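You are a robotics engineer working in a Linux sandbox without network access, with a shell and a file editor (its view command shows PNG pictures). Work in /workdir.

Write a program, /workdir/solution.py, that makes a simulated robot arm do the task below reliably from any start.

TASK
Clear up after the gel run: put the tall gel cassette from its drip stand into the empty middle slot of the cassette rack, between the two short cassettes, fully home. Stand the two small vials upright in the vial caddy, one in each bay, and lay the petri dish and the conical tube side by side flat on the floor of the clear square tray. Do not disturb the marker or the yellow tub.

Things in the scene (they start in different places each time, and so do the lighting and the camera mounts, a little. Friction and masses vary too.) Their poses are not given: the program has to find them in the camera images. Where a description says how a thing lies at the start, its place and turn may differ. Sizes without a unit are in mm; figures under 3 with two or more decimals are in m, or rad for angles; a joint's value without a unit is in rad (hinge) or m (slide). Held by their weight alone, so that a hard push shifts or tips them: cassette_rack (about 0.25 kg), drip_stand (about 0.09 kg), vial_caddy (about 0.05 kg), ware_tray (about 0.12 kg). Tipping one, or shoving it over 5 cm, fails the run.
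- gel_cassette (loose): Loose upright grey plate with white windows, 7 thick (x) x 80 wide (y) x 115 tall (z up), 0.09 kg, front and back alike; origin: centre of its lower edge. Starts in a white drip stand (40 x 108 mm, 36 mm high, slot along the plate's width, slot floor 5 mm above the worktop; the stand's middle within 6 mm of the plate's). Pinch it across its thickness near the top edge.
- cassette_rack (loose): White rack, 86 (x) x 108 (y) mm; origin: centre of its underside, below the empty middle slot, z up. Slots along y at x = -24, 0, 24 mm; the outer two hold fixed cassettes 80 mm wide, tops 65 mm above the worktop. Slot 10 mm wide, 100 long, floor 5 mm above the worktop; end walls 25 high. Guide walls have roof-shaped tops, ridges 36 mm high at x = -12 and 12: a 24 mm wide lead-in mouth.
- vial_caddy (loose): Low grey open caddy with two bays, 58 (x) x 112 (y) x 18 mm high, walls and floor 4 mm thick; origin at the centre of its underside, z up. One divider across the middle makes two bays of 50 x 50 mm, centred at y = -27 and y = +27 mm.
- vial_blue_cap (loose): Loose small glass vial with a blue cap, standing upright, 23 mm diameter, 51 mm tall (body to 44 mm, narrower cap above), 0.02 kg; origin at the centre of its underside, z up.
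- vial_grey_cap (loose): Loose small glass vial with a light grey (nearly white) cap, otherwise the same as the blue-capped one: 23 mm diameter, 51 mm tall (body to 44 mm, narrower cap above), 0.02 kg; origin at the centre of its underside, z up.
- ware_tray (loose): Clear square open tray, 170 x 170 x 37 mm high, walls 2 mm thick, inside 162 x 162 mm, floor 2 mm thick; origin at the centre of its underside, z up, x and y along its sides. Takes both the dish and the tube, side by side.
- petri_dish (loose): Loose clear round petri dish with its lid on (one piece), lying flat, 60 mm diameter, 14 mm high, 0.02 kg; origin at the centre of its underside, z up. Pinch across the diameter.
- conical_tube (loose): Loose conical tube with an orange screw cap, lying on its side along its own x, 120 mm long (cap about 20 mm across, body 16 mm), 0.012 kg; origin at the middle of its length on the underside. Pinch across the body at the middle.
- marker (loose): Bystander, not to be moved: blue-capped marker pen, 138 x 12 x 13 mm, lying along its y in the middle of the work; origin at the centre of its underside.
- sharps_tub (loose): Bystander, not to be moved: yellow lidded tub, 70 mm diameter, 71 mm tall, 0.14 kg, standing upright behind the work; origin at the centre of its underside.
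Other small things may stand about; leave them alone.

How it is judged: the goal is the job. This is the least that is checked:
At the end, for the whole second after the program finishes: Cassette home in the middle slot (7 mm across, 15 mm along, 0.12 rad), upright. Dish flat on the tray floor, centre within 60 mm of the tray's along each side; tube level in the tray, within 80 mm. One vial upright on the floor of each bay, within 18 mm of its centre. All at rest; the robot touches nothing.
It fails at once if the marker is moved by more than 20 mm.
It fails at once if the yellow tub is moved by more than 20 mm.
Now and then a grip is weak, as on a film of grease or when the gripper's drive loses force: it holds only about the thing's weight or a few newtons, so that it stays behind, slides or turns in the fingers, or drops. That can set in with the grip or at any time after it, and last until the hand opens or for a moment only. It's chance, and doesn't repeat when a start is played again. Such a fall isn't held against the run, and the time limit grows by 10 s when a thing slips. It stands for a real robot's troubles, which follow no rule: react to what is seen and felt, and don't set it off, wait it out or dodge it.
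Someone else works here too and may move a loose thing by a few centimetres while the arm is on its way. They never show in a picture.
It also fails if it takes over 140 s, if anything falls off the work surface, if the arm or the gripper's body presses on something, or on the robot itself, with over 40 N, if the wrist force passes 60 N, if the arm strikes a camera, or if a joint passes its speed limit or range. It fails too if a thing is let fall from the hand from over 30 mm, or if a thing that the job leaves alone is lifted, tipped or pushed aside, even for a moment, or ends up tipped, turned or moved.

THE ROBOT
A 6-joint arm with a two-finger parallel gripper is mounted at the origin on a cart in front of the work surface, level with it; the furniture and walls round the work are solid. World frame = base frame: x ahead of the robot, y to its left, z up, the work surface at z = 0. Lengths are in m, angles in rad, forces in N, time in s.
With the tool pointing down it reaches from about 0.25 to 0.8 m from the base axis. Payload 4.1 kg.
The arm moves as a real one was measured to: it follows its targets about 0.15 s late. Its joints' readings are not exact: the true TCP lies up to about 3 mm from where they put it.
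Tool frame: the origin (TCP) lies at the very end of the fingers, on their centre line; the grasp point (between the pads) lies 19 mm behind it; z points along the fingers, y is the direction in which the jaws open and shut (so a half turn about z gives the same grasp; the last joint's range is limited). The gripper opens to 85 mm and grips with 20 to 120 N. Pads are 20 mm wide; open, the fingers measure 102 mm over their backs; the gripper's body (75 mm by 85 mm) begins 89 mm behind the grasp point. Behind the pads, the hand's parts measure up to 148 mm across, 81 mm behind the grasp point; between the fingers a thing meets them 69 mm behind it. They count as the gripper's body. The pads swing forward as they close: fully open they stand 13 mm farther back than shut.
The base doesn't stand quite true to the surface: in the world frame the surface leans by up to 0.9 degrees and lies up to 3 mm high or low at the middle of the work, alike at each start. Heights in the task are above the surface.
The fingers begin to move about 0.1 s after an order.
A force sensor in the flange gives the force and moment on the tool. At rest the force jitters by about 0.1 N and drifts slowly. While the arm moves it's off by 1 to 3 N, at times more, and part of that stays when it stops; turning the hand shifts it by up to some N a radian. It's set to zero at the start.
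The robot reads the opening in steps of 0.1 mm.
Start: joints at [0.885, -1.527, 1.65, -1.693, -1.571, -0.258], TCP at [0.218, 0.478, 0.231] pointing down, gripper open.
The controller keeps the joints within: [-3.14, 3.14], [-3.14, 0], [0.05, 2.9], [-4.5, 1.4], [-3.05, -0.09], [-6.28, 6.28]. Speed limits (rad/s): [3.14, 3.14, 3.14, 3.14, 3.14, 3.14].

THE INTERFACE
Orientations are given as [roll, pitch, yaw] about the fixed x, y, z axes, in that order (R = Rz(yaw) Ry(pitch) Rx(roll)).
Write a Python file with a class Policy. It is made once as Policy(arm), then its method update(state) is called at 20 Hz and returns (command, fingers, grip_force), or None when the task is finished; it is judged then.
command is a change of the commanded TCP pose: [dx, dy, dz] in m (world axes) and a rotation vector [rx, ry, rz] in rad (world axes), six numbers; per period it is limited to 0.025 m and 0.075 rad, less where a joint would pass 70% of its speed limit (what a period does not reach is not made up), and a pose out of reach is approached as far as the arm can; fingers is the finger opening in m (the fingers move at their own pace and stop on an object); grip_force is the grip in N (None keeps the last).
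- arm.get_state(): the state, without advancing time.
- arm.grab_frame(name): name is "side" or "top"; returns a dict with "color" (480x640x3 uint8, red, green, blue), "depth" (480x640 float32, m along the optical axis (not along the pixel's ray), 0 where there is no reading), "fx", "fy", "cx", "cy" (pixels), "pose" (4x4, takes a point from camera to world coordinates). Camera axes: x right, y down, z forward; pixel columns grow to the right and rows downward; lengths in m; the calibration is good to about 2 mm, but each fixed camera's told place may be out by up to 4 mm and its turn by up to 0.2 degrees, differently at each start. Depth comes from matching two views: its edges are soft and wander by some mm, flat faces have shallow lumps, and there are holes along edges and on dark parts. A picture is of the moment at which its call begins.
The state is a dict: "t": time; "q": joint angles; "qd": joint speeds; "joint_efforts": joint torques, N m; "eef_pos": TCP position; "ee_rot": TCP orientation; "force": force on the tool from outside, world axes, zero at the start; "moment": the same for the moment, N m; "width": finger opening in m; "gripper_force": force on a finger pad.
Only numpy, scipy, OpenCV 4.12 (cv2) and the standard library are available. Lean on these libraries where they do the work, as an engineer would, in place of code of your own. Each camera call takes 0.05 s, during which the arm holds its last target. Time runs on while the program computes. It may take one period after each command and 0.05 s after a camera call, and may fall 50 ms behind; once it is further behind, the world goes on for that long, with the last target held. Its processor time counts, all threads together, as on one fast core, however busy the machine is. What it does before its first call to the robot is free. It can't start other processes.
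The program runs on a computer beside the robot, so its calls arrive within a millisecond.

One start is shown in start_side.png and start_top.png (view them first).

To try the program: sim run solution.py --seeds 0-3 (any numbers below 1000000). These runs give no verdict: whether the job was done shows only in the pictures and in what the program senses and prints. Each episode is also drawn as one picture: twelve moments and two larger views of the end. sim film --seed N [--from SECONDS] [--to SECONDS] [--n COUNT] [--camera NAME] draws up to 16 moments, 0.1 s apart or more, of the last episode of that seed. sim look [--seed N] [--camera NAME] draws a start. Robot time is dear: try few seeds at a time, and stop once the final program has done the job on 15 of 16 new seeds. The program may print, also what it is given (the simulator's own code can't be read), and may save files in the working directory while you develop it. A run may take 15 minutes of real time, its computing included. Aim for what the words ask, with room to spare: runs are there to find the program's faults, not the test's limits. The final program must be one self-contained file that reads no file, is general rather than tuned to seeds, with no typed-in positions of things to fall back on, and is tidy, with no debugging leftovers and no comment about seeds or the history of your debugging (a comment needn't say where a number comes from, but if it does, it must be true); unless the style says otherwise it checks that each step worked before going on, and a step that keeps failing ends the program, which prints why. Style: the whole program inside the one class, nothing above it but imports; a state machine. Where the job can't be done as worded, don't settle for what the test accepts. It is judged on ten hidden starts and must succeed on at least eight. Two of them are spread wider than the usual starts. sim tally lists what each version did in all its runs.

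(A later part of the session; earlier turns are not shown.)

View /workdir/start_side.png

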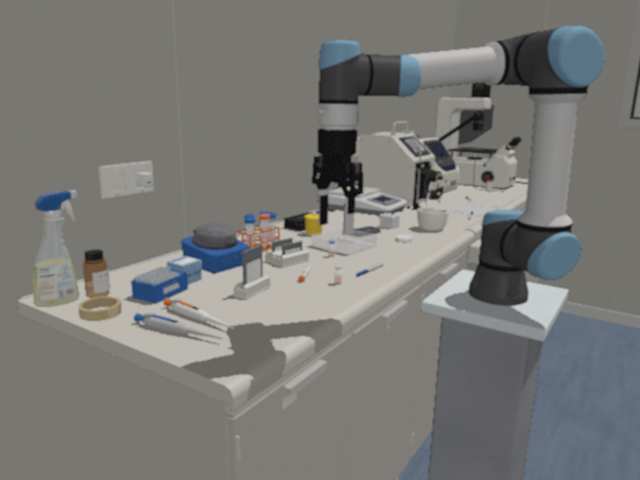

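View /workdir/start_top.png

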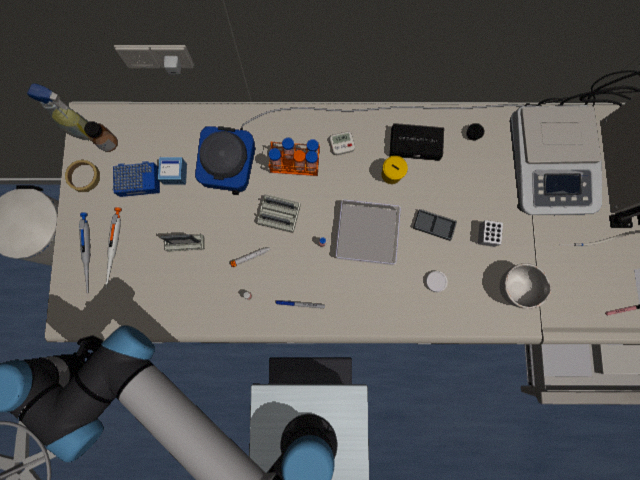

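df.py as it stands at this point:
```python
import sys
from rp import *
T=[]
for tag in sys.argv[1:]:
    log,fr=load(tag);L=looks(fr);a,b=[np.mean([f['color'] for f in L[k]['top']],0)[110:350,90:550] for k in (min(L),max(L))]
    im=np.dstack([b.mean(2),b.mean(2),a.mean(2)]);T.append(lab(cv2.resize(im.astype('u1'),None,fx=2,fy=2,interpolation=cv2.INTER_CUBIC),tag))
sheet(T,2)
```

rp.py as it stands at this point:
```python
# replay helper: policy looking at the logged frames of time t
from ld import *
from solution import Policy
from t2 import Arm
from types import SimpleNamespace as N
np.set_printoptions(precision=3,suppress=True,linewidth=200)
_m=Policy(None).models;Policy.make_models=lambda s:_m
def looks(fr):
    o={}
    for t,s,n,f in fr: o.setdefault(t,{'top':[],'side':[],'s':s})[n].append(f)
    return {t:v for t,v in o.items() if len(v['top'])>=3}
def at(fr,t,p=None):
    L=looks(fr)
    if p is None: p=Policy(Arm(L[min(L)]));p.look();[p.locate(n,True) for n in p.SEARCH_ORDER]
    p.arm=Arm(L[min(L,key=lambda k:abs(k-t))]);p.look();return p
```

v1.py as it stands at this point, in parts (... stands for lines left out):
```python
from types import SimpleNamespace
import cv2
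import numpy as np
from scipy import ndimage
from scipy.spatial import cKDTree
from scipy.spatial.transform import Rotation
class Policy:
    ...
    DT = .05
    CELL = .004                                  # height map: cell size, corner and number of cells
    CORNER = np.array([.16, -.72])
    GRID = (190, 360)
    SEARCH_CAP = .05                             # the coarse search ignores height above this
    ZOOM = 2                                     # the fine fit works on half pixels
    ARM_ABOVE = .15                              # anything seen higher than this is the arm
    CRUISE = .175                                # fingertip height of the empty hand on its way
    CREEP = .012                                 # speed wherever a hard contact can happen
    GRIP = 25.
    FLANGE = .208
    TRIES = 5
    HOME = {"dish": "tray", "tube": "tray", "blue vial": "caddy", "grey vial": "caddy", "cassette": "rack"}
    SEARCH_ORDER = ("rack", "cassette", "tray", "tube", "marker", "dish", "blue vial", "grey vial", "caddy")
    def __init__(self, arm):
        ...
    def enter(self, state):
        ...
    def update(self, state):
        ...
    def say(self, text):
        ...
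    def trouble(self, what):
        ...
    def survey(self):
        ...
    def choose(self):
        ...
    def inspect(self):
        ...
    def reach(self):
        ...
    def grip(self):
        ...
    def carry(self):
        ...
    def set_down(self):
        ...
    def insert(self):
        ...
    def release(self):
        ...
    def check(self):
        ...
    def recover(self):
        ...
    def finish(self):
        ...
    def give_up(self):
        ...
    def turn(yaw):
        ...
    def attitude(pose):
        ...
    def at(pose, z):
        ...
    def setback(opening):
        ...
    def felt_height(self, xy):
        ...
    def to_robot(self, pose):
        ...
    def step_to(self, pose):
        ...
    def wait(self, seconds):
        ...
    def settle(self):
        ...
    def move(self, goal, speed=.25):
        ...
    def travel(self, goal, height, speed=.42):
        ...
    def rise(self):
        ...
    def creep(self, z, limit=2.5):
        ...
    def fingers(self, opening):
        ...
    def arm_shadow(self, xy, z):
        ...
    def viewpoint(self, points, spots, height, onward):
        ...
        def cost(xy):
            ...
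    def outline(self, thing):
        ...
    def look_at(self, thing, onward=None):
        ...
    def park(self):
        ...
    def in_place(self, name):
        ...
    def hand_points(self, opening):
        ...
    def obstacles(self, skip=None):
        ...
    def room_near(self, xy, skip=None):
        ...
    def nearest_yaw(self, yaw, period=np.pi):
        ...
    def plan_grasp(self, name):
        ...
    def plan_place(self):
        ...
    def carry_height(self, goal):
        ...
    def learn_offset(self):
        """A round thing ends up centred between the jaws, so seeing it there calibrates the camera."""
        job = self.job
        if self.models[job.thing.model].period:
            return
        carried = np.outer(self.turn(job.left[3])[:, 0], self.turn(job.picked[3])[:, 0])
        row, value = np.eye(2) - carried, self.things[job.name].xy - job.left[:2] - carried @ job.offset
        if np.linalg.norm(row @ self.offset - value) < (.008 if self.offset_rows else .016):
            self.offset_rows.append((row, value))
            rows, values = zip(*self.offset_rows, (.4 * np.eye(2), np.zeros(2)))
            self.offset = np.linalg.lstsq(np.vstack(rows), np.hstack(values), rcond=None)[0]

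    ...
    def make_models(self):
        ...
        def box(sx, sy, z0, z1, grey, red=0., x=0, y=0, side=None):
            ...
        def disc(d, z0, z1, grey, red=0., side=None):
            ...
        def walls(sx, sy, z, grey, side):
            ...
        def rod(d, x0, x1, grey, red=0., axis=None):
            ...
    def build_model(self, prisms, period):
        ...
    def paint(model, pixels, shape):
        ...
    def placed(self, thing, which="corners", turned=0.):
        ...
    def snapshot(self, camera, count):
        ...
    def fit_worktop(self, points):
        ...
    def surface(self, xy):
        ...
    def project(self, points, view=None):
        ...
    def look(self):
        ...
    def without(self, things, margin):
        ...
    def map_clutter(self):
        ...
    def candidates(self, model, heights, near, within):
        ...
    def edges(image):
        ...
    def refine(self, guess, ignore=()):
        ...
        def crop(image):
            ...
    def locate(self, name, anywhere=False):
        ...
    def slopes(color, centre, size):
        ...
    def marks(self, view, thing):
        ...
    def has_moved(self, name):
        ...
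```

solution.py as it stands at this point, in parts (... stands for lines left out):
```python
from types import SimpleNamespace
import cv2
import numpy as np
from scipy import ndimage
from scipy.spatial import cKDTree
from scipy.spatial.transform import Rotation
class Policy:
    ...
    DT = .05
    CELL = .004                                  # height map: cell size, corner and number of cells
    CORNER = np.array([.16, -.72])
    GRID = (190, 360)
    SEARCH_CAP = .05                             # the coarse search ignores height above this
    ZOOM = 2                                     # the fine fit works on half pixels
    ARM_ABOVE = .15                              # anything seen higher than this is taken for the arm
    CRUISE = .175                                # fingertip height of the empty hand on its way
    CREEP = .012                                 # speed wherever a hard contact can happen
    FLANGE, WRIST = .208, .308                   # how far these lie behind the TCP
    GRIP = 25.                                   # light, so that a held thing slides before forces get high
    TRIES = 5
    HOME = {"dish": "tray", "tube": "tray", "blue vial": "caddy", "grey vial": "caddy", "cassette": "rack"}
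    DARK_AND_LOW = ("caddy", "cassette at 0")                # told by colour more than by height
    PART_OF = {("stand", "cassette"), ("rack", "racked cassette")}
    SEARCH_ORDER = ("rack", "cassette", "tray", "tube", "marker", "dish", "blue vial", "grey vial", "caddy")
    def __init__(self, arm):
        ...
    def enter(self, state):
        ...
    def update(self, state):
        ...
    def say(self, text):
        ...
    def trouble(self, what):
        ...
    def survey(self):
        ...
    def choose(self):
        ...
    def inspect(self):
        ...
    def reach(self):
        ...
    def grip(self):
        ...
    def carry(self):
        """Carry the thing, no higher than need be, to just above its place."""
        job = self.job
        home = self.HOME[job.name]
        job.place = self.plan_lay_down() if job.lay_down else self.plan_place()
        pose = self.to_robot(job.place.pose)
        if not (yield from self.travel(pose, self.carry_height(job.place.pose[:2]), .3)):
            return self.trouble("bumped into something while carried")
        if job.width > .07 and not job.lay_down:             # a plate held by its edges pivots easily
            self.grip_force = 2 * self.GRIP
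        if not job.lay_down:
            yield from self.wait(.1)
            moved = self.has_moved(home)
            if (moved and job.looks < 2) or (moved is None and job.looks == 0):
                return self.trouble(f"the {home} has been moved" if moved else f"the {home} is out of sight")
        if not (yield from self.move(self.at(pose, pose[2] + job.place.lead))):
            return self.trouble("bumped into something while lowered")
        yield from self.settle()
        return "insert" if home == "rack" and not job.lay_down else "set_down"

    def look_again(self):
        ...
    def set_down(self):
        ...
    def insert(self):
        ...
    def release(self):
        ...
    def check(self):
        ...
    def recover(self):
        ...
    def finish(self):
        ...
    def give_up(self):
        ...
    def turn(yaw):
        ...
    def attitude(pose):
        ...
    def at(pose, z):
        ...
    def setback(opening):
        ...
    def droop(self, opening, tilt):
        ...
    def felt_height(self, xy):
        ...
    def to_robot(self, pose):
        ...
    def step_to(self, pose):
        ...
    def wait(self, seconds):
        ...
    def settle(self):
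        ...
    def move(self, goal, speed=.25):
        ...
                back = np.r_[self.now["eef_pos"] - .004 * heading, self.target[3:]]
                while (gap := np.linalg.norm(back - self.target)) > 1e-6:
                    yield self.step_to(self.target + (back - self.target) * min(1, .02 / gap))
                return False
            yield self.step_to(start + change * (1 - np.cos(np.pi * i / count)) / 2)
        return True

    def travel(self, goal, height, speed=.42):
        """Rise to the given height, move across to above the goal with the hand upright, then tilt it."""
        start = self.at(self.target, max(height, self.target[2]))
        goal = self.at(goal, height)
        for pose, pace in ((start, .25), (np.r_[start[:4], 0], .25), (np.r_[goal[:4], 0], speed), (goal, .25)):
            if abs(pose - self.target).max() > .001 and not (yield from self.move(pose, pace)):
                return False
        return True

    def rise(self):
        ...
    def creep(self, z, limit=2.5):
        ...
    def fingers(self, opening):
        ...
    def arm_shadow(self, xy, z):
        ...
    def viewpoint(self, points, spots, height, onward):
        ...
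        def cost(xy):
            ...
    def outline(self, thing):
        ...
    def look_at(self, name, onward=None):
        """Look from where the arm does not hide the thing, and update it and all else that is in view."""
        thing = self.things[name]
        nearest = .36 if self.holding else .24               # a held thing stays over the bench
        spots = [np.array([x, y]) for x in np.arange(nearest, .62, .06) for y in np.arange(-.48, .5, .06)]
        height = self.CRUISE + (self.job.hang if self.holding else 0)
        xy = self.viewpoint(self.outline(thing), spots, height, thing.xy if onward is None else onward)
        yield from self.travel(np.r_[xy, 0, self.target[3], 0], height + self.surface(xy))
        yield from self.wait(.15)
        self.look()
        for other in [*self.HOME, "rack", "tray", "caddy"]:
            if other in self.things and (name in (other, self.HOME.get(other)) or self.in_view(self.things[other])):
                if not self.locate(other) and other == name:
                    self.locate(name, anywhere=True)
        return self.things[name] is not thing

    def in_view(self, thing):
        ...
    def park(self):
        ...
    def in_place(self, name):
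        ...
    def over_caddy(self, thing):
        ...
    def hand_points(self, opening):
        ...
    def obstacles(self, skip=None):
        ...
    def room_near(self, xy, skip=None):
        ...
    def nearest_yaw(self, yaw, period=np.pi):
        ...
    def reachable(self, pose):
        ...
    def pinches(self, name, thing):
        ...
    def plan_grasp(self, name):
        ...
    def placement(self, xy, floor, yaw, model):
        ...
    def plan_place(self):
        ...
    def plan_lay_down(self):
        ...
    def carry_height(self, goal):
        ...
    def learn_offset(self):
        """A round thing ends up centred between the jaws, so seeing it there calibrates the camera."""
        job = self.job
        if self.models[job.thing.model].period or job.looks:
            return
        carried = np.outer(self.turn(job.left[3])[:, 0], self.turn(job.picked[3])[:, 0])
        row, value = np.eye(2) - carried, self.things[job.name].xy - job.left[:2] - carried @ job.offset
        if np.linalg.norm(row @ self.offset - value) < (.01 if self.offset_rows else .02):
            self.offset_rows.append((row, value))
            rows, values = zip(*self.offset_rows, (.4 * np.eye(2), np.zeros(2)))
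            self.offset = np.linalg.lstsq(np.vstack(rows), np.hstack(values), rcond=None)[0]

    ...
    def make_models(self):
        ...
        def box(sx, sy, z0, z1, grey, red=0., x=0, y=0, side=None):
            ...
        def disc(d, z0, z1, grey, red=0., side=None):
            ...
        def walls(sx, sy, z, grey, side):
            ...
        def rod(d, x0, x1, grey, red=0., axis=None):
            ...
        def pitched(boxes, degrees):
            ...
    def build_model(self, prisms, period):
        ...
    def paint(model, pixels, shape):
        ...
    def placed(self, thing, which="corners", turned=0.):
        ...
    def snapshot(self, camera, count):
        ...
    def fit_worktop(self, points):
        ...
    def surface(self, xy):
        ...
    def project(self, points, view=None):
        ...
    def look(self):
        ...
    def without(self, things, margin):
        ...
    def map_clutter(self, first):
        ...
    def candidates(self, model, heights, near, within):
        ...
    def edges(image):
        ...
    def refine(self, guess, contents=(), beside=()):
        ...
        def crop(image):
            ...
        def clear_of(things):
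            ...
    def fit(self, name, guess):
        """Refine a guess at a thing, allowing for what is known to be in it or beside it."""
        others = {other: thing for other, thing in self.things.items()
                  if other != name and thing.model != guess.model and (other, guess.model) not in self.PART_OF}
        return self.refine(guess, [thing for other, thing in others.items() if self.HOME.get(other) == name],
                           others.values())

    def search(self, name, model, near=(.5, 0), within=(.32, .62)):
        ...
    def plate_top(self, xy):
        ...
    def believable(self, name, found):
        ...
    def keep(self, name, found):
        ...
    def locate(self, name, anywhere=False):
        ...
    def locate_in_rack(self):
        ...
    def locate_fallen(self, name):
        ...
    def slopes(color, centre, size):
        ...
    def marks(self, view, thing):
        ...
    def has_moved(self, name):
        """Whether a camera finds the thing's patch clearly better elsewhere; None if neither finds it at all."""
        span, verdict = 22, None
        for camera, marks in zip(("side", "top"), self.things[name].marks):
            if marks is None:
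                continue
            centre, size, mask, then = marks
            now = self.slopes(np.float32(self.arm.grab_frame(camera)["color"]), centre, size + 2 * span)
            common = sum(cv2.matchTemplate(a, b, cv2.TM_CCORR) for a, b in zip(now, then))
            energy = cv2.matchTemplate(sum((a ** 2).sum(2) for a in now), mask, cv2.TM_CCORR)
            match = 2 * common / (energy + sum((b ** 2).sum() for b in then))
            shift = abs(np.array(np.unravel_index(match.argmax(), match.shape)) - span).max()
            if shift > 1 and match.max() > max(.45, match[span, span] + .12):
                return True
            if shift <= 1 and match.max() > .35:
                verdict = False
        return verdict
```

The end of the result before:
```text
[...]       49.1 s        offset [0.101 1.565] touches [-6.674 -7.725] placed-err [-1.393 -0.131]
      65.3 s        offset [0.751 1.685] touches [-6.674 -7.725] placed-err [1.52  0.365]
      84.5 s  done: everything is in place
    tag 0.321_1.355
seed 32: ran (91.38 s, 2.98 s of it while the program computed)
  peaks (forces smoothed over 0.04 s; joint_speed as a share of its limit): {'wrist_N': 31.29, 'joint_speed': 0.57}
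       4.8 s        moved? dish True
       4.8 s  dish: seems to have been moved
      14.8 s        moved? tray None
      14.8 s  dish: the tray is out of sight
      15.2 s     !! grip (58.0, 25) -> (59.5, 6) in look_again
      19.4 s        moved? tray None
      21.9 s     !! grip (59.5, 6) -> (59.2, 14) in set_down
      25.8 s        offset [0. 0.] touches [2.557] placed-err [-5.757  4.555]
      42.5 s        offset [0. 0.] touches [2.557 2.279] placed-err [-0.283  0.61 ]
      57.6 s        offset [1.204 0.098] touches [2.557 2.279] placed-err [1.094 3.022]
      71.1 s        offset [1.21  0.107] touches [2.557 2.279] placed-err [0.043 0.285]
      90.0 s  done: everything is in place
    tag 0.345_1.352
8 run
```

```bash
cd /workdir; sim tally | tail -4; python3 df.py 0.349_1.346 0.331_1.351; python3 - <<'E'
import os,pickle,numpy as np
for tag in sorted(os.listdir('logs')):
    log=pickle.load(open(f'logs/{tag}/log.pkl','rb'));z0=None;weak=None
    for a,b in zip(log,log[1:]):
        if a[1]=='grip' and b[1]=='carry': z0,t0,w0,weak=a[3].copy(),a[0],a[6],None
        if z0 is None: continue
        if b[1] in('release','recover'):
            if weak: print(tag,'w%2.0f'%(w0*1e3),weak,'->',b[1],'t+%.2f up %.0f'%(b[0]-t0,(b[3][2]-z0[2])*1e3),gone)
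            z0=None;continue
        if b[7]<15 and not weak: weak='%s t+%.2f up %.0f lat %.0f gf %.1f'%(b[1],b[0]-t0,(b[3][2]-z0[2])*1e3,np.linalg.norm(b[3][:2]-z0[:2])*1e3,b[7]);gone='';n=0
        if weak:
            n+=b[7]<15
            gone='weak ticks %d'%n
E
```

View /workdir/a.png

```text
version 18, try.py: 1 runs, on seeds 18; peak wrist force 11 N, highest fall 3 mm, largest shift of a thing to be left alone 0 mm
version 19, try.py: 6 runs, on seeds 19-24; peak wrist force 30 N, highest fall 0 mm, largest shift of a thing to be left alone 5 mm
version 20, try.py: 8 runs, on seeds 25-32; peak wrist force 31 N, highest fall 0 mm, largest shift of a thing to be left alone 6 mm
The program as it stands hasn't run.
0.321_1.356 w21 carry t+5.35 up 10 lat 89 gf 0.0 -> recover t+6.15 up 10 weak ticks 16
0.323_1.333 w58 set_down t+3.50 up 19 lat 331 gf 2.6 -> release t+5.05 up 6 weak ticks 3
0.323_1.333 w 6 carry t+0.60 up 67 lat 0 gf 11.7 -> release t+11.65 up 10 weak ticks 2
0.326_1.349 w 6 carry t+0.15 up 0 lat 0 gf 6.0 -> recover t+0.50 up 43 weak ticks 7
0.326_1.360 w58 carry t+3.20 up 38 lat 207 gf 0.0 -> recover t+4.00 up 38 weak ticks 16
0.326_1.360 w14 carry t+4.60 up 42 lat 504 gf 0.0 -> recover t+5.40 up 42 weak ticks 16
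0.327_1.359 w20 carry t+3.90 up 4 lat 36 gf 0.0 -> recover t+4.95 up 4 weak ticks 21
0.327_1.359 w20 carry t+0.35 up 16 lat 0 gf 2.3 -> recover t+6.85 up 7 weak ticks 24
0.329_1.328 w58 carry t+5.35 up 42 lat 583 gf 0.0 -> recover t+6.15 up 42 weak ticks 16
0.329_1.328 w14 carry t+4.00 up 40 lat 372 gf 0.0 -> recover t+4.80 up 40 weak ticks 16
0.331_1.351 w58 carry t+0.10 up -0 lat 0 gf 2.6 -> recover t+0.50 up 49 weak ticks 8
0.331_1.351 w20 carry t+0.15 up 0 lat 0 gf 2.0 -> recover t+0.50 up 42 weak ticks 7
0.331_1.358 w 6 carry t+1.40 up 85 lat 76 gf 6.8 -> release t+9.55 up 4 weak ticks 1
0.333_1.354 w20 carry t+0.10 up -0 lat 0 gf 1.9 -> recover t+0.50 up 51 weak ticks 8
0.334_1.358 w 6 carry t+0.15 up 0 lat 0 gf 5.9 -> recover t+0.50 up 51 weak ticks 7
0.336_1.358 w20 carry t+5.55 up -2 lat 401 gf 0.0 -> recover t+6.60 up -2 weak ticks 21
0.336_1.358 w20 carry t+4.25 up -0 lat 49 gf 0.0 -> recover t+5.30 up -0 weak ticks 21
0.345_1.352 w58 look_again t+2.75 up 83 lat 329 gf 5.9 -> release t+9.78 up 6 weak ticks 131
0.349_1.327 w20 carry t+7.80 up -4 lat 478 gf 0.0 -> recover t+8.60 up -4 weak ticks 2
0.353_1.328 w 6 carry t+3.55 up -4 lat 133 gf 0.0 -> recover t+6.10 up 30 weak ticks 51
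0.357_1.354 w14 carry t+0.10 up -0 lat 0 gf 7.9 -> release t+7.05 up 5 weak ticks 137
```

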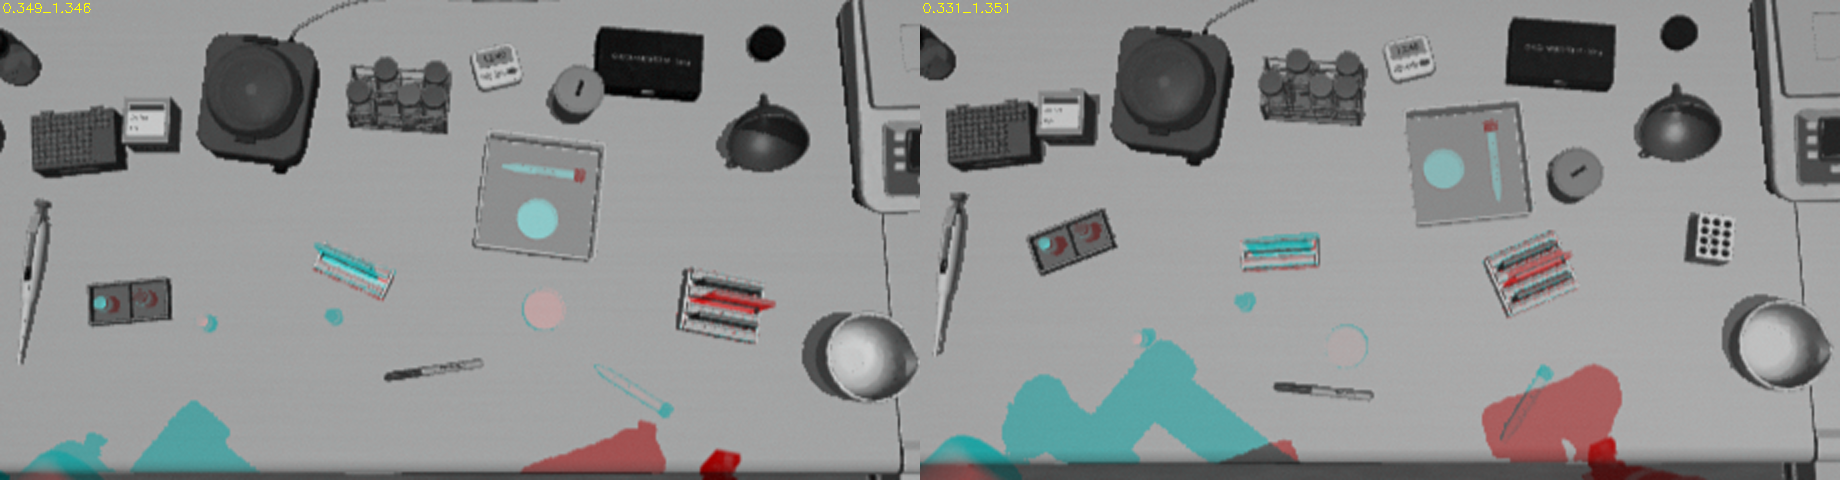

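```bash
cd /workdir; sim tally | sed -n 14,19p; cat > an3.py <<'E'
from rp import *
import os
p0=Policy(None)
def box(sx,sy,z0,z1,g,x=0,y=0,side=None): return (np.array([[-1,-1],[1,-1],[1,1],[-1,1]])*(sx/2,sy/2)+(x,y),z0,z1,g,g if side is None else side,0.)
st=[box(40,108,0,5,0)]+[box(15,108,0,32,.2,x=x,side=-.15) for x in(-12.5,12.5)]+[box(40,4,0,25,.2,y=y,side=-.15) for y in(-52,52)]
p0.models['s2']=p0.build_model(st,np.pi);p0.models['pl']=p0.build_model([box(7,80,5,120,-.8,side=-1.)],np.pi)
T=[]
for tag in sorted(os.listdir('logs')):
    log,fr=load(tag)
    if sum(1 for a,b in zip(log,log[1:]) if a[1]=='release' and b[1]!='release')!=5 or not any(r[1]=='insert' for r in log): continue
    L=looks(fr);ts=sorted(L);p=at(fr,0);c=p.things['cassette']
    a=p.refine(N(model='s2',xy=c.xy,yaw=c.yaw),[N(model='pl',xy=c.xy,yaw=c.yaw)]);i0=crop(p.arm.f['top'][0],np.r_[c.xy,.03],26,5)
    p=at(fr,ts[-1],p);b=p.refine(N(model='s2',xy=a.xy,yaw=a.yaw));i1=crop(p.arm.f['top'][0],np.r_[c.xy,.03],26,5)
    g=[x for x,y in zip(log,log[1:]) if x[1]=='grip' and y[1]=='carry'][-1];R=p.turn(c.yaw)
    print(tag,'plate-stand',(c.xy-a.xy)@R*1e3,'%.1f'%np.degrees(c.yaw-a.yaw),'stand shift',(b.xy-a.xy)@R*1e3,'%.1f'%np.degrees(b.yaw-a.yaw),'pinch-plate',(g[2][:2]-c.xy)@R*1e3)
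    T.append(lab(np.dstack([i1.mean(2),i1.mean(2),i0.mean(2)]).astype('u1'),tag))
sheet(T,6)
E
python3 an3.py
```

View /workdir/a.png

```text
The program as it stands hasn't run.
0.318_1.353 plate-stand [ 4.429 -1.083] 1.8 stand shift [1.724 0.189] 0.9 pinch-plate [-3.569 -1.896]
0.321_1.355 plate-stand [ 3.227 -0.255] -0.6 stand shift [ 0.035 -0.202] -0.5 pinch-plate [0.066 0.921]
0.323_1.333 plate-stand [-2.46  -7.092] 0.0 stand shift [-3.682 -0.499] -2.1 pinch-plate [-2.709 -2.41 ]
0.331_1.351 plate-stand [-1.661 -3.405] 0.0 stand shift [-2.646  0.87 ] -0.6 pinch-plate [ 0.94  -3.355]
0.331_1.358 plate-stand [ 1.798 -6.02 ] 0.2 stand shift [1.013 0.337] 1.2 pinch-plate [3.035 5.743]
0.333_1.354 plate-stand [-1.876 -3.16 ] -0.9 stand shift [-0.284 -0.071] -2.1 pinch-plate [ 3.168 -0.869]
0.334_1.358 plate-stand [ 1.38  -3.529] 5.8 stand shift [ 0.699 -1.516] -2.7 pinch-plate [3.32 4.06]
0.336_1.359 plate-stand [ 3.175 -3.704] -0.2 stand shift [11.324  0.842] -0.7 pinch-plate [4.526 1.468]
0.338_1.367 plate-stand [-3.328  0.195] -0.3 stand shift [-0.108 -0.237] -0.6 pinch-plate [-0.509  3.045]
0.345_1.352 plate-stand [-2.561 -3.719] 0.2 stand shift [-0.087 -0.335] -0.5 pinch-plate [-0.566  1.003]
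0.349_1.346 plate-stand [ 2.41  -6.021] -0.1 stand shift [ 4.801 -0.402] -2.0 pinch-plate [0.18  0.213]
0.350_1.337 plate-stand [ 2.463 -3.722] 0.3 stand shift [ 1.125 -3.907] 0.4 pinch-plate [-3.149  0.788]
0.350_1.364 plate-stand [2.141 3.412] -1.7 stand shift [0.81  0.731] -2.3 pinch-plate [1.613 2.429]
0.352_1.332 plate-stand [ 5.172 -5.175] 1.6 stand shift [ 0.809 -0.063] 2.2 pinch-plate [-4.046  0.985]
0.352_1.354 plate-stand [-1.699 -1.848] 1.3 stand shift [-0.608 -0.393] 1.2 pinch-plate [-1.655  6.039]
0.353_1.329 plate-stand [2.146 3.378] 0.5 stand shift [ 1.999 -0.318] 0.2 pinch-plate [-3.335 -1.219]
0.354_1.364 plate-stand [-2.827  5.711] -0.8 stand shift [-0.069  0.422] -0.3 pinch-plate [1.229 3.385]
0.357_1.354 plate-stand [-1.249 -2.046] 2.1 stand shift [-4.63   0.429] -1.8 pinch-plate [1.217 2.839]
```

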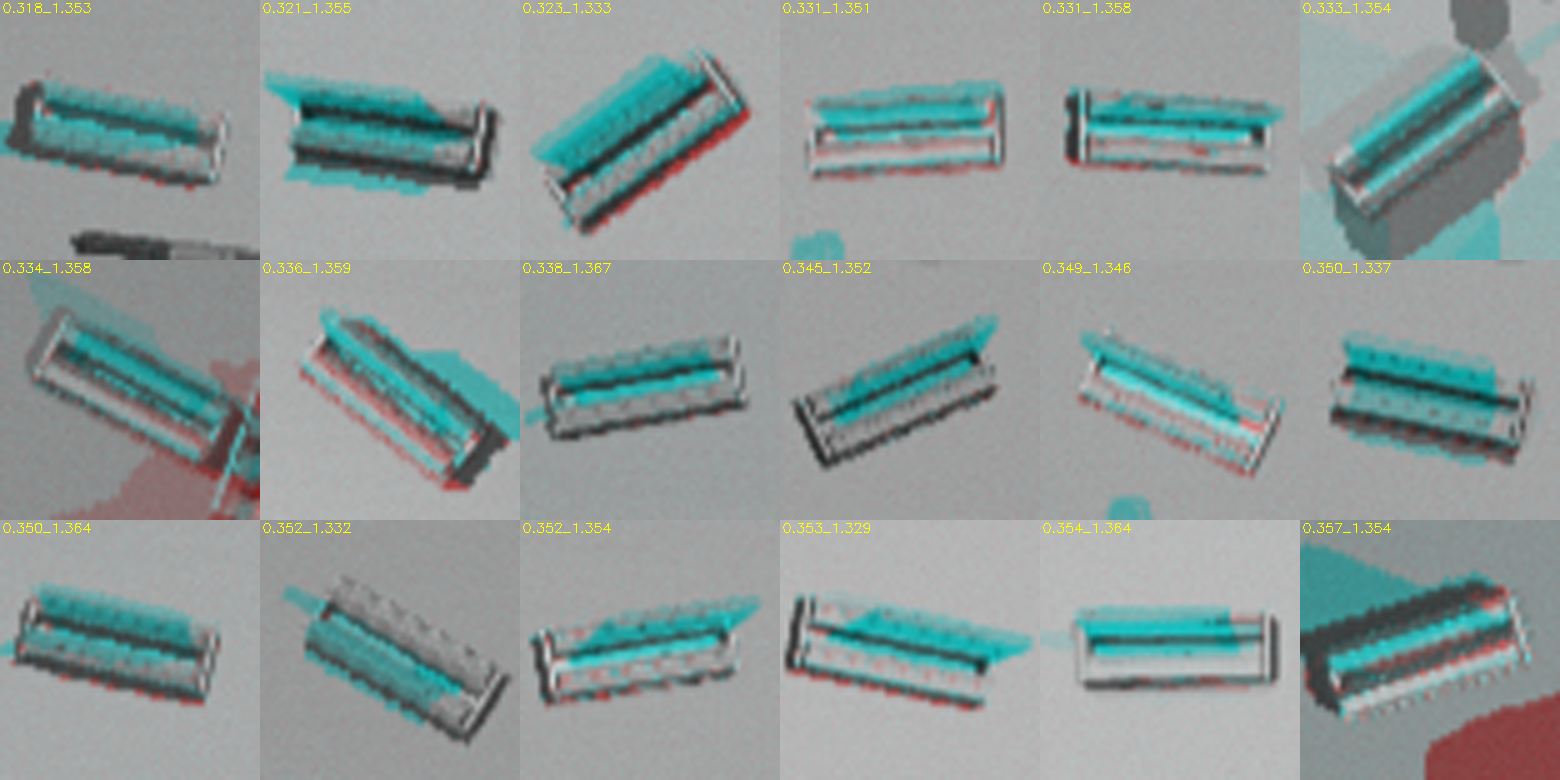

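```bash
cd /workdir; python3 - <<'E'
s=open('solution.py').read()
def R(a,b):
    global s
    assert s.count(a)==1,(s.count(a),a)
    s=s.replace(a,b)
R("match.max() > max(.45, match[span, span] + .12):","match.max() > max(.6 if name == \"dish\" else .45, match[span, span] + .12):")
R("        if self.models[job.thing.model].period or job.looks:\n","        if self.models[job.thing.model].period:\n")
R("yield from self.travel(np.r_[xy, 0, self.target[3], 0], height + self.surface(xy))","yield from self.travel(np.r_[xy, 0, self.target[3], 0], height + self.surface(xy))")
R("def travel(self, goal, height, speed=.42):","def travel(self, goal, height):")
R("        start = self.at(self.target, max(height, self.target[2]))\n        goal = self.at(goal, height)\n","        start, goal = self.at(self.target, max(height, self.target[2])), self.at(goal, height)\n        speed = .3 if self.holding else .42\n")
R("self.carry_height(job.place.pose[:2]), .3))","self.carry_height(job.place.pose[:2])))")
R('''        return self.refine(guess, [thing for other, thing in others.items() if self.HOME.get(other) == name],
                           others.values())
''','''        contents = [thing for other, thing in others.items() if self.HOME.get(other) == name]
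        found = self.refine(guess, contents, others.values())
        if np.linalg.norm(found.xy - guess.xy) > .011 or abs(found.yaw - guess.yaw) > .15:
            found = self.refine(found, contents, others.values())     # it had come to the end of its range
        return found
''')
open('solution.py','w').write(s)
E
cat -n solution.py | sed -n 1,720p
```

```bash
cd /workdir; cat -n solution.py | sed -n 395,520p;  awk 'length>120{print FILENAME": "FNR": "length}' solution.py
```

```bash
cd /workdir; cat -n solution.py | sed -n '720,$p'
```

```text
     1	from types import SimpleNamespace
     2	
     3	import cv2
     4	import numpy as np
     5	from scipy import ndimage
     6	from scipy.spatial import cKDTree
     7	from scipy.spatial.transform import Rotation
     8	
     9	
    10	class Policy:
    11	    """Clears up after the gel run.
    12	
    13	    A state machine: each state is a generator method that yields one motion command per period and
    14	    returns the name of the next state.
    15	
    16	        survey -> choose -> inspect -> reach -> grip -> carry -> set_down | insert -> release -> check -> choose
    17	        choose -> finish       once a look at the whole bench shows everything in place
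    18	        choose -> give_up      once what is left cannot be found or has failed too often
    19	        trouble with an empty hand -> recover -> survey;   with a full one -> look_again -> carry
    20	
    21	    Things are kept in the top camera's x and y, with heights above the worktop. A hand pose is
    22	    (x, y, z, yaw, tilt about the jaws' axis); `to_robot` takes it to the arm's own frame.
    23	    """
    24	
    25	    DT = .05
    26	    CELL = .004                                  # height map: cell size, corner and number of cells
    27	    CORNER = np.array([.16, -.72])
    28	    GRID = (190, 360)
    29	    SEARCH_CAP = .05                             # the coarse search ignores height above this
    30	    ZOOM = 2                                     # the fine fit works on half pixels
    31	    ARM_ABOVE = .15                              # anything seen higher than this is taken for the arm
    32	    CRUISE = .175                                # fingertip height of the empty hand on its way
    33	    CREEP = .012                                 # speed wherever a hard contact can happen
    34	    FLANGE, WRIST = .208, .308                   # how far these lie behind the TCP
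    35	    GRIP = 25.                                   # light, so that a held thing slides before forces get high
    36	    TRIES = 5
    37	    HOME = {"dish": "tray", "tube": "tray", "blue vial": "caddy", "grey vial": "caddy", "cassette": "rack"}
    38	    DARK_AND_LOW = ("caddy", "cassette at 0")                # told by colour more than by height
    39	    PART_OF = {("stand", "cassette"), ("rack", "racked cassette")}
    40	    SEARCH_ORDER = ("rack", "cassette", "tray", "tube", "marker", "dish", "blue vial", "grey vial", "caddy")
    41	
    42	    def __init__(self, arm):
    43	        cv2.setNumThreads(1)
    44	        self.arm = arm
    45	        self.models = self.make_models()
    46	        self.things = {}
    47	        self.plane = self.view = self.side = self.clutter = None
    48	        self.bystanders = np.zeros(self.GRID, bool)          # where other things stood at the start
    49	        self.offset, self.offset_rows = np.zeros(2), []      # camera xy minus arm xy
    50	        self.touches = []                                    # (xy, felt minus seen worktop height)
    51	        self.tries = dict.fromkeys([*self.HOME, "survey"], 0)
    52	        self.job = self.now = self.target = self.reason = self.alarm = None
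    53	        self.holding = self.surveyed = False
    54	        self.forces, self.idle = [], np.zeros(3)             # recent force readings; the one in free air
    55	        self.opening, self.grip_force = .085, self.GRIP
    56	        self.enter("survey")
    57	
    58	    # ------------------------------------------------------------------ the state machine
    59	
    60	    def enter(self, state):
    61	        self.state, self.steps = state, getattr(self, state)()
    62	
    63	    def update(self, state):
    64	        self.now = state
    65	        self.forces = self.forces[-4:] + [np.array(state["force"])]
    66	        if self.target is None:
    67	            self.target = np.r_[state["eef_pos"], state["ee_rot"][2], 0.]
    68	        if self.holding and state["width"] < .5 * self.job.width:
    69	            self.holding = False
    70	            self.enter(self.trouble("slipped out of the fingers"))
    71	        while True:
    72	            try:
    73	                return next(self.steps), self.opening, self.grip_force
    74	            except StopIteration as end:
    75	                if end.value is None:
    76	                    return None
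    77	                self.enter(end.value)
    78	
    79	    def say(self, text):
    80	        print(f"{self.now['t']:6.1f} s  {text}")
    81	
    82	    def trouble(self, what):
    83	        self.reason = f"{self.job.name}: {what}"
    84	        self.say(self.reason)
    85	        return "look_again" if self.holding else "recover"
    86	
    87	    def survey(self):
    88	        """Find every thing, with the arm out of the camera's way."""
    89	        if self.things:
    90	            yield from self.park()
    91	        yield from self.wait(.15)
    92	        self.look()
    93	        missing = [name for name in self.SEARCH_ORDER if not self.locate(name, anywhere=True)]
    94	        for name in set(missing) & set(self.HOME):
    95	            self.things.pop(name, None)
    96	        missing = [name for name in missing
    97	                   if not (self.locate(name, anywhere=True) or self.locate_fallen(name) or name == "marker")]
    98	        self.map_clutter(not missing and not self.bystanders.any())
    99	        self.tries["survey"] = self.tries["survey"] + 1 if missing else 0
   100	        if missing:
   101	            self.reason = "cannot find the " + ", ".join(missing)
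   102	            self.say(self.reason)
   103	            if self.tries["survey"] < 3:
   104	                return "survey"
   105	        self.surveyed = True
   106	        return "choose"
   107	
   108	    def choose(self):
   109	        """Take the next thing that is not yet in place: one that may roll first, a hemmed-in one last."""
   110	        yield from ()
   111	        undone = [name for name in self.HOME if not self.in_place(name)]
   112	        if not undone:
   113	            return "finish" if self.surveyed else "survey"
   114	        able = [name for name in undone if name in self.things and self.HOME[name] in self.things
   115	                and self.tries[name] < self.TRIES]
   116	        if not able:
   117	            return "give_up"
   118	        room = {}
   119	        for name in sorted(able, key=lambda name: self.things[name].model == name):
   120	            room[name] = self.plan_grasp(name).room
   121	            if room[name] > .006:
   122	                break
   123	        name = max(room, key=room.get)
   124	        self.tries[name] += 1
   125	        self.job = SimpleNamespace(name=name)
   126	        return "inspect"
   127	
   128	    def inspect(self):
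   129	        """Look again from close by, as things may have been moved, and plan the grasp."""
   130	        name = self.job.name
   131	        self.surveyed = False
   132	        thing = self.things[name]
   133	        if not (yield from self.look_at(name, thing.xy)):
   134	            return self.trouble("is not seen where it was")
   135	        if self.in_place(name):
   136	            return "choose"
   137	        self.job = self.plan_grasp(name)
   138	        self.job.watch = self.alarm != name or np.linalg.norm(self.things[name].xy - thing.xy) > .004
   139	        self.alarm = None
   140	        if self.job.room < .001 and not self.job.spare:
   141	            return self.trouble("no room for the fingers")
   142	        return "reach"
   143	
   144	    def reach(self):
   145	        """Bring the open fingers down round the thing, slowly wherever they could land on something."""
   146	        job = self.job
   147	        self.opening = job.opening
   148	        pose = self.to_robot(job.pose)
   149	        worktop = pose[2] - job.pose[2] + self.droop(job.opening, pose[4])
   150	        doubt = .004 if self.touches else .011
   151	        if not ((yield from self.travel(pose, max(self.target[2], worktop + self.CRUISE)))
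   152	                and (yield from self.move(self.at(pose, worktop + job.top + doubt + .002)))):
   153	            return self.trouble("bumped into something on the way")
   154	        yield from self.settle()
   155	        if job.watch and self.has_moved(job.name):
   156	            self.say(f"{job.name}: seems to have been moved")
   157	            self.alarm = job.name
   158	            self.tries[job.name] -= .5
   159	            return "choose"
   160	        jaws = self.turn(pose[3])[:, 1]
   161	        lowest = worktop - 2 * doubt if job.probe else max(pose[2], worktop + job.slow - doubt - .003)
   162	        for _ in range(4):
   163	            contact = yield from self.creep(lowest)
   164	            if contact is None or contact.z < worktop + job.highest + doubt:
   165	                break
   166	            on_thing = contact.z - worktop < self.models[job.thing.model].height + doubt
   167	            pose[:2] += .0025 * np.sign(contact.lever @ jaws) * (1 if on_thing else -1) * jaws
   168	            yield from self.move(self.at(pose, contact.z + .003))
   169	            yield from self.settle()
   170	        else:
   171	            return self.trouble("a finger keeps landing on something")
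   172	        if contact is None and job.probe:
   173	            return self.trouble("the fingers did not find the worktop beside it")
   174	        if contact is not None:
   175	            if job.probe and job.thing.model == job.name:
   176	                job.touches = [(job.pose[:2], contact.z - worktop + self.felt_height(job.pose[:2]))]
   177	            pose[2] = contact.z + .0015 + self.droop(job.width, pose[4]) - self.droop(job.opening, pose[4])
   178	        if not (yield from self.move(pose, .06)):
   179	            return self.trouble("a finger met something")
   180	        yield from self.settle()
   181	        return "grip"
   182	
   183	    def grip(self):
   184	        """Close the fingers, the last part slowly, and check by their opening that the thing is between them."""
   185	        job = self.job
   186	        self.grip_force = self.GRIP
   187	        for opening in np.arange(min(job.opening, job.width + .016), job.width - .002, -.003):
   188	            self.opening = opening
   189	            yield np.zeros(6)
   190	            for _ in range(10):
   191	                if self.now["width"] > opening + .016:
   192	                    yield np.zeros(6)
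   193	        yield from self.fingers(0.)
   194	        width = self.now["width"]
   195	        if not max(job.width - .007, .003) < width < job.width + .0005:
   196	            yield from self.fingers(job.opening)
   197	            return self.trouble(f"the fingers closed to {width * 1000:.0f} mm")
   198	        if self.now["gripper_force"] < .4 * self.GRIP:
   199	            yield from self.fingers(job.opening)
   200	            return self.trouble("the grip feels weak")
   201	        self.touches += job.touches
   202	        job.picked, job.offset, job.looks = self.target.copy(), self.offset.copy(), 0
   203	        if self.things.pop(job.name).model == "cassette":
   204	            self.things["stand"] = SimpleNamespace(model="stand", xy=job.thing.xy, yaw=job.thing.yaw)
   205	        self.holding = True
   206	        return "carry"
   207	
   208	    def carry(self):
   209	        """Carry the thing, no higher than need be, to just above its place."""
   210	        job = self.job
   211	        home = self.HOME[job.name]
   212	        job.place = self.plan_lay_down() if job.lay_down else self.plan_place()
   213	        pose = self.to_robot(job.place.pose)
   214	        if not (yield from self.travel(pose, self.carry_height(job.place.pose[:2]))):
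   215	            return self.trouble("bumped into something while carried")
   216	        if job.width > .07 and not job.lay_down:             # a plate held by its edges pivots easily
   217	            self.grip_force = 2 * self.GRIP
   218	        if not job.lay_down:
   219	            yield from self.wait(.1)
   220	            moved = self.has_moved(home)
   221	            if (moved and job.looks < 2) or (moved is None and job.looks == 0):
   222	                return self.trouble(f"the {home} has been moved" if moved else f"the {home} is out of sight")
   223	        if not (yield from self.move(self.at(pose, pose[2] + job.place.lead))):
   224	            return self.trouble("bumped into something while lowered")
   225	        yield from self.settle()
   226	        return "insert" if home == "rack" and not job.lay_down else "set_down"
   227	
   228	    def look_again(self):
   229	        """Keep hold of the thing, get clear and find its place afresh."""
   230	        job = self.job
   231	        job.looks += 1
   232	        if job.looks > 3:
   233	            return "give_up"
   234	        yield from self.look_at(self.HOME[job.name])
   235	        return "carry"
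   236	
   237	    def set_down(self):
   238	        """Lower the thing until it is felt to stand on the floor of its place."""
   239	        job = self.job
   240	        pose = self.to_robot(job.place.pose)
   241	        contact = yield from self.creep(pose[2] - .008, 1.5)
   242	        if contact is not None:
   243	            if contact.z > pose[2] + .009 and not (job.looks or job.swing or job.lay_down):
   244	                return self.trouble("touched down too early")
   245	            yield from self.move(self.at(pose, contact.z + .0005))
   246	        return "release"
   247	
   248	    def insert(self):
   249	        """Feel the cassette into the slot, giving way to whatever stops it short of home."""
   250	        pose = self.to_robot(self.job.place.pose)
   251	        across, along = self.turn(self.things["rack"].yaw).T
   252	        flats = []
   253	        for stops in range(12):
   254	            contact = yield from self.creep(pose[2] - .008)
   255	            short = 0 if contact is None else contact.z - pose[2]
   256	            if short < .005:
   257	                break
   258	            if (short > .04 or stops == 3) and not self.job.looks:
   259	                return self.trouble("is stopped well short of home")
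   260	            push, step = contact.force[:2] @ across / max(contact.force[2], 1), np.zeros(5)
   261	            if abs(push) > .35:                              # the sloping roof of a guide wall
   262	                step[:2] = np.clip(short - .022, .002, .004) * np.sign(push) * across
   263	                step[3] = .012 * np.sign(contact.twist) * (abs(contact.twist) > .03)
   264	                flats = []
   265	            else:                                            # an end wall, a ridge, or the floor after a slip
   266	                flats.append(short)
   267	                if len(flats) >= 4 and np.ptp(flats[-4:]) < .002:
   268	                    break
< truncated lines 269-507 >
... .087
   508	        return x < .016 and abs(y - .027) < .016
   509	
   510	    def over_caddy(self, thing):
   511	        caddy = self.things.get("caddy")
   512	        return caddy is not None and (abs((thing.xy - caddy.xy) @ self.turn(caddy.yaw)) < (.032, .059)).all()
   513	
   514	    def hand_points(self, opening):
   515	        """Points on the outside of the hand and wrist, in the tool frame."""
   516	        half, back = opening / 2, self.setback(opening)
   517	        rows = [(.011, half + out, back + up) for out in (0, .009) for up in (0, .012, .025)]
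   518	        rows += [(.014, half + .013, back + .04), (.018, half + .02, back + .055), (.02, max(half + .027, .05), .08),
   519	                 (.02, max(half + .032, .064), .1), (.02, half, .07), (.02, 0, .088), (.038, .02, .108)]
   520	        rows += [(w, y, z) for z in (.108, .13, .155, .18, .21) for w, y in ((.043, 0), (.03, .042))]
   521	        return np.array([(x, s * y, -z) for w, y, z in rows for x in (-w, 0, w) for s in (-1, 1)])
   522	
   523	    def obstacles(self, skip=None):
   524	        """Points filling everything that stands on the bench."""
   525	        return np.vstack([self.clutter] + [self.placed(thing, "solid") for name, thing in self.things.items()
   526	                                           if name != skip])
   527	
   528	    def room_near(self, xy, skip=None):
   529	        """A function giving the gap, up to 20 mm, between some points near xy and the obstacles."""
   530	        points = self.obstacles(skip)
   531	        tree = cKDTree(points[np.linalg.norm(points[:, :2] - xy, axis=1) < .25])
   532	        return lambda probe: min(tree.query(probe, distance_upper_bound=.02)[0].min(), .02)
   533	
   534	    def nearest_yaw(self, yaw, period=np.pi):
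   535	        """The equivalent yaw that is closest to the hand's, drawn towards the middle of the wrist's range."""
   536	        about = np.clip(self.target[3], -2.5, 2.5)
   537	        return about + (yaw - about + period / 2) % period - period / 2
   538	
   539	    def reachable(self, pose):
   540	        """Whether the wrist, behind a tilted hand, is neither cramped nor stretched."""
   541	        wrist = pose[:3] - self.attitude(pose).apply((0, 0, self.WRIST))
   542	        return pose[4] == 0 or .31 < np.linalg.norm(wrist[:2]) < .76
   543	
   544	    def pinches(self, name, thing):
   545	        """How a thing that lies like this can be pinched.
   546	
   547	        Each way is (turn from the thing's x, place along its x, fingertip height, tilt, swing): swing is the
   548	        turn about the jaws' axis that sets the thing right, or lays it flat if it cannot be stood up at once.
   549	        """
   550	        m = self.models[thing.model]
   551	        any_way = np.radians(np.arange(0, 180, 12))
   552	        if thing.model == name == "dish":
   553	            return [(turn, 0, .0015, 0, 0) for turn in any_way]
   554	        if thing.model == name == "tube":
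   555	            return [(0, along, .0015, 0, 0) for along in (.004, .016, -.008)]
   556	        if name == "cassette" and m.pitch is None:
   557	            return [(np.pi / 2, 0, m.height - .035, 0, 0)]
   558	        if m.pitch is None:
   559	            return [(turn, 0, .02, 0, 0) for turn in any_way]
   560	        if "vial" in name and self.over_caddy(thing):        # by the raised end, clear of the caddy's rim
   561	            return [(0, np.copysign(along, m.pitch), .0205, 0, -m.pitch) for along in (.008, .012)]
   562	        ways = []
   563	        if m.pitch == 0:
   564	            along = .033 if name == "cassette" else 0
   565	            ways = [(0, along, .0015 + self.droop(0, tilt), tilt, np.pi / 2) for tilt in np.radians((45, 33))]
   566	        return ways + [(0, along, max(m.middle + along * np.tan(m.pitch) - .013, .0015), 0, -m.pitch)
   567	                       for along in m.radius * np.array([0, .3, -.3])]
   568	
   569	    def plan_grasp(self, name):
   570	        """Of the ways to pinch a thing, the one that leaves the fingers most room."""
   571	        thing = self.things[name]
   572	        m = self.models[thing.model]
   573	        width, openings = {
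   574	            "dish": (.06, (.085, .078, .072)),
   575	            "tube": (.016, (.05, .04, .033, .027)),
   576	            "cassette": (.007, (.05, .036)) if m.pitch is None else (.08, (.085,)),
   577	        }.get(name, (.023, (.06, .048, .038)))
   578	        axis = self.turn(thing.yaw)[:, 0]
   579	        gap, options = self.room_near(thing.xy, name), []
   580	        for opening in openings:
   581	            hand = self.hand_points(opening)
   582	            for turn, along, tip, tilt, swing in self.pinches(name, thing):
   583	                yaw = self.nearest_yaw(thing.yaw + turn)
   584	                sense = np.sign(np.cos(yaw - thing.yaw - turn))
   585	                pose = np.r_[thing.xy + along * axis, tip, yaw, sense * tilt]
   586	                pose[:3] += self.attitude(pose).apply((0, 0, self.setback(width)))
   587	                spare = .011 if m.pitch else 0               # by this much the fingers may stop short
   588	                room = gap(self.attitude(pose).apply(hand) + pose[:3] + (0, 0, spare))
   589	                lay_down = m.pitch is not None and self.HOME[name] != "tray" and not tilt
   590	                score = (min(room, (opening - width) / 2 + .002) - .001 * abs(yaw - self.target[3])
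   591	                         + .001 * tilt - .05 * abs(along) * (not tilt) + .02 * (bool(tilt) and room > .004))
   592	                if "vial" in name:                           # not turned on the way, camera errors cancel
   593	                    score -= .005 * abs(np.cos(yaw - self.things["caddy"].yaw))
   594	                if self.reachable(pose):
   595	                    options.append((score, SimpleNamespace(pose=pose, room=room, opening=opening, tip=tip, spare=spare,
   596	                                                           swing=sense * swing, lay_down=lay_down)))
   597	        job = max(options, key=lambda option: option[0])[1]
   598	        job.name, job.thing, job.width, job.touches = name, thing, width, []
   599	        if job.pose[4]:                                      # the foot is the point that is to be set down
   600	            foot = np.r_[thing.xy + m.corners[:, 0].min() * axis, m.middle]
   601	        else:
   602	            foot = np.r_[thing.xy, m.underside]
   603	        job.foot = self.attitude(job.pose).inv().apply(foot - job.pose[:3])
   604	        job.hang = np.linalg.norm(job.foot) + .01 if job.swing else max(job.foot[2], 0)
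   605	        job.probe = not job.spare and job.tip - self.droop(0, job.pose[4]) < .004
   606	        job.highest = min(job.tip + job.spare, m.middle) if job.spare else .003 * (width < .07)
   607	        job.top, job.slow = m.height, m.height if m.pitch is None else 0
   608	        pads = (self.attitude(job.pose).apply(self.hand_points(job.opening)[:36]) + job.pose[:3])[:, :2]
   609	        others = self.obstacles(name)
   610	        beside = others[cKDTree(pads).query(others[:, :2], distance_upper_bound=.01)[0] < .01, 2]
   611	        if beside.size and beside.max() > job.tip:
   612	            job.top, job.slow = max(job.top, beside.max()), min(job.slow, beside.max())
   613	        return job
   614	
   615	    def placement(self, xy, floor, yaw, model):
   616	        """The hand pose that puts the held thing's foot at xy, and the thing as it will then lie."""
   617	        job = self.job
   618	        pose = np.r_[xy, floor, yaw, job.pose[4] - job.swing]
   619	        pose[:3] -= self.attitude(pose).apply(job.foot)
   620	        return pose, SimpleNamespace(model=model, xy=xy, yaw=job.thing.yaw + yaw - job.pose[3])
   621	
   622	    def plan_place(self):
   623	        """Of the ways to put the held thing in its place, the one with most room."""
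   624	        job = self.job
   625	        home, quarter = self.things[self.HOME[job.name]], np.pi / 2
   626	        if home.model == "tray":
   627	            floor, lead, opening = .002, .02, job.width + .016
   628	            asides, twist = ((.031, .04), 0) if job.name == "dish" else ((.04, .02, .052), quarter)
   629	            spots = [(self.turn(k * quarter) @ (aside, 0), k * quarter + twist) for aside in asides for k in range(4)]
   630	        elif home.model == "caddy":
   631	            floor, lead, opening = .004, .026, .044
   632	            taken = [(self.things[name].xy - home.xy) @ self.turn(home.yaw)[:, 1]
   633	                     for name in ("blue vial", "grey vial") if self.in_place(name)]
   634	            spots = [((0, y), twist) for y in (-.027, .027) for twist in np.radians(np.arange(0, 180, 15))
   635	                     if not any(y * other > 0 for other in taken)]
   636	        else:
   637	            floor, lead, opening = .005, .068, min(job.width + .023, .085)
   638	            spots = [((0, 0), 0 if job.swing else quarter)]
   639	        gap, hand, options = self.room_near(home.xy), self.hand_points(opening), []
   640	        for spot, twist in spots:
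   641	            for flip in (0, np.pi):
   642	                yaw = self.nearest_yaw(home.yaw + twist + flip, 2 * np.pi)
   643	                pose, thing = self.placement(home.xy + self.turn(home.yaw) @ spot, floor, yaw,
   644	                                             "racked cassette" if job.name == "cassette" else job.name)
   645	                room = gap(self.attitude(pose).apply(hand) + pose[:3])
   646	                if home.model == "tray":
   647	                    room = min(room, gap(self.placed(thing, "solid")))
   648	                score = min(room, .014) - .0006 * abs(yaw - self.target[3]) - (not self.reachable(pose))
   649	                if home.model == "caddy":                    # jaws across the caddy, clear of the other bay
   650	                    score -= .002 * abs(np.cos(twist))
   651	                if job.name == "dish":                       # a quarter turn shows both axes of the camera's offset
   652	                    score += .002 * abs(np.sin(yaw - job.pose[3]))
   653	                options.append((score, pose, thing))
   654	        _, pose, thing = max(options, key=lambda option: option[0])
   655	        return SimpleNamespace(pose=pose, thing=thing, lead=lead, opening=opening)
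   656	
   657	    def plan_lay_down(self):
   658	        """A clear patch of worktop on which to lay a fallen thing so that a tilted hand can take it."""
   659	        job = self.job
   660	        tree, options = cKDTree(self.obstacles()[:, :2]), []
   661	        for xy in (np.array([x, y]) for x in np.arange(.36, .6, .03) for y in np.arange(-.42, .43, .03)):
   662	            for twist in (-1.3, 0, 1.3):
   663	                heading = np.arctan2(xy[1], xy[0]) + twist
   664	                yaw = self.nearest_yaw(heading - job.thing.yaw + job.pose[3], 2 * np.pi)
   665	                behind = self.turn(heading)[:, 0]
   666	                clear = min(tree.query(xy)[0], tree.query(xy + .06 * behind)[0] + .02, .1)
   667	                if .34 < np.linalg.norm(xy + .24 * behind) < .73:
   668	                    options.append((clear - .08 * np.linalg.norm(xy - self.target[:2]) - .004 * abs(yaw - self.target[3]),
   669	                                    xy, yaw))
   670	        _, xy, yaw = max(options, key=lambda option: option[0])
   671	        pose, thing = self.placement(xy, 0., yaw, f"{job.name} at 0")
   672	        return SimpleNamespace(pose=pose, thing=thing, lead=.025, opening=min(job.width + .02, .085))
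   673	
   674	    def carry_height(self, goal):
   675	        """TCP height at which the hand and the held thing clear everything on the way to the goal."""
   676	        points, start = self.obstacles(), self.target[:2] + self.offset
   677	        way = goal - start
   678	        along = np.clip((points[:, :2] - start) @ way / (way @ way + 1e-9), 0, 1)
   679	        aside = np.linalg.norm(points[:, :2] - start - along[:, None] * way, axis=1)
   680	        load = points[aside < self.models[self.job.thing.model].radius + .025, 2].max(initial=0) + self.job.hang
   681	        hand = (points[:, 2] - np.interp(aside, (.06, .09), (0, .07)))[aside < .1].max(initial=0)
   682	        return max(load, hand) + .025 + max(self.surface(start), self.surface(goal)) + self.felt_height(goal)
   683	
   684	    def learn_offset(self):
   685	        """A round thing ends up centred between the jaws, so seeing it there calibrates the camera."""
   686	        job = self.job
   687	        if self.models[job.thing.model].period:
   688	            return
   689	        carried = np.outer(self.turn(job.left[3])[:, 0], self.turn(job.picked[3])[:, 0])
   690	        row, value = np.eye(2) - carried, self.things[job.name].xy - job.left[:2] - carried @ job.offset
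   691	        if np.linalg.norm(row @ self.offset - value) < (.01 if self.offset_rows else .02):
   692	            self.offset_rows.append((row, value))
   693	            rows, values = zip(*self.offset_rows, (.4 * np.eye(2), np.zeros(2)))
   694	            self.offset = np.linalg.lstsq(np.vstack(rows), np.hstack(values), rcond=None)[0]
   695	
   696	    # ------------------------------------------------------------------ models of the things
   697	
   698	    def make_models(self):
   699	        """Each thing as upright prisms (mm), with rough brightness and redness relative to the worktop."""
   700	        def box(sx, sy, z0, z1, grey, red=0., x=0, y=0, side=None):
   701	            outline = np.array([[-1, -1], [1, -1], [1, 1], [-1, 1]]) * (sx / 2, sy / 2) + (x, y)
   702	            return outline, z0, z1, grey, grey if side is None else side, red
   703	
   704	        def disc(d, z0, z1, grey, red=0., side=None):
   705	            a = np.linspace(0, 2 * np.pi, 20, endpoint=False)
   706	            return d / 2 * np.c_[np.cos(a), np.sin(a)], z0, z1, grey, grey if side is None else side, red
   707	
   708	        def walls(sx, sy, z, grey, side):
   709	            return ([box(4, sy, 0, z, grey, x=s * (sx / 2 - 2), side=side) for s in (-1, 1)]
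   710	                    + [box(sx, 4, 0, z, grey, y=s * (sy / 2 - 2), side=side) for s in (-1, 1)])
   711	
   712	        def rod(d, x0, x1, grey, red=0., axis=None):
   713	            return [box(x1 - x0, d * k, 0, (axis or d / 2) + d * up, grey, red, x=(x0 + x1) / 2)
   714	                    for k, up in ((1, .25), (.6, .47))]
   715	
   716	        def pitched(boxes, degrees):
   717	            """Boxes lying along x, with the +x end (or the -x end) raised, as a flight of steps."""
   718	            cos, sin, steps = np.cos(np.radians(degrees)), np.sin(np.radians(degrees)), []
   719	            lowest = min((outline[:, 0] * sin).min() for outline, *_ in boxes)
   720	            for outline, z0, z1, grey, _, red in boxes:
```

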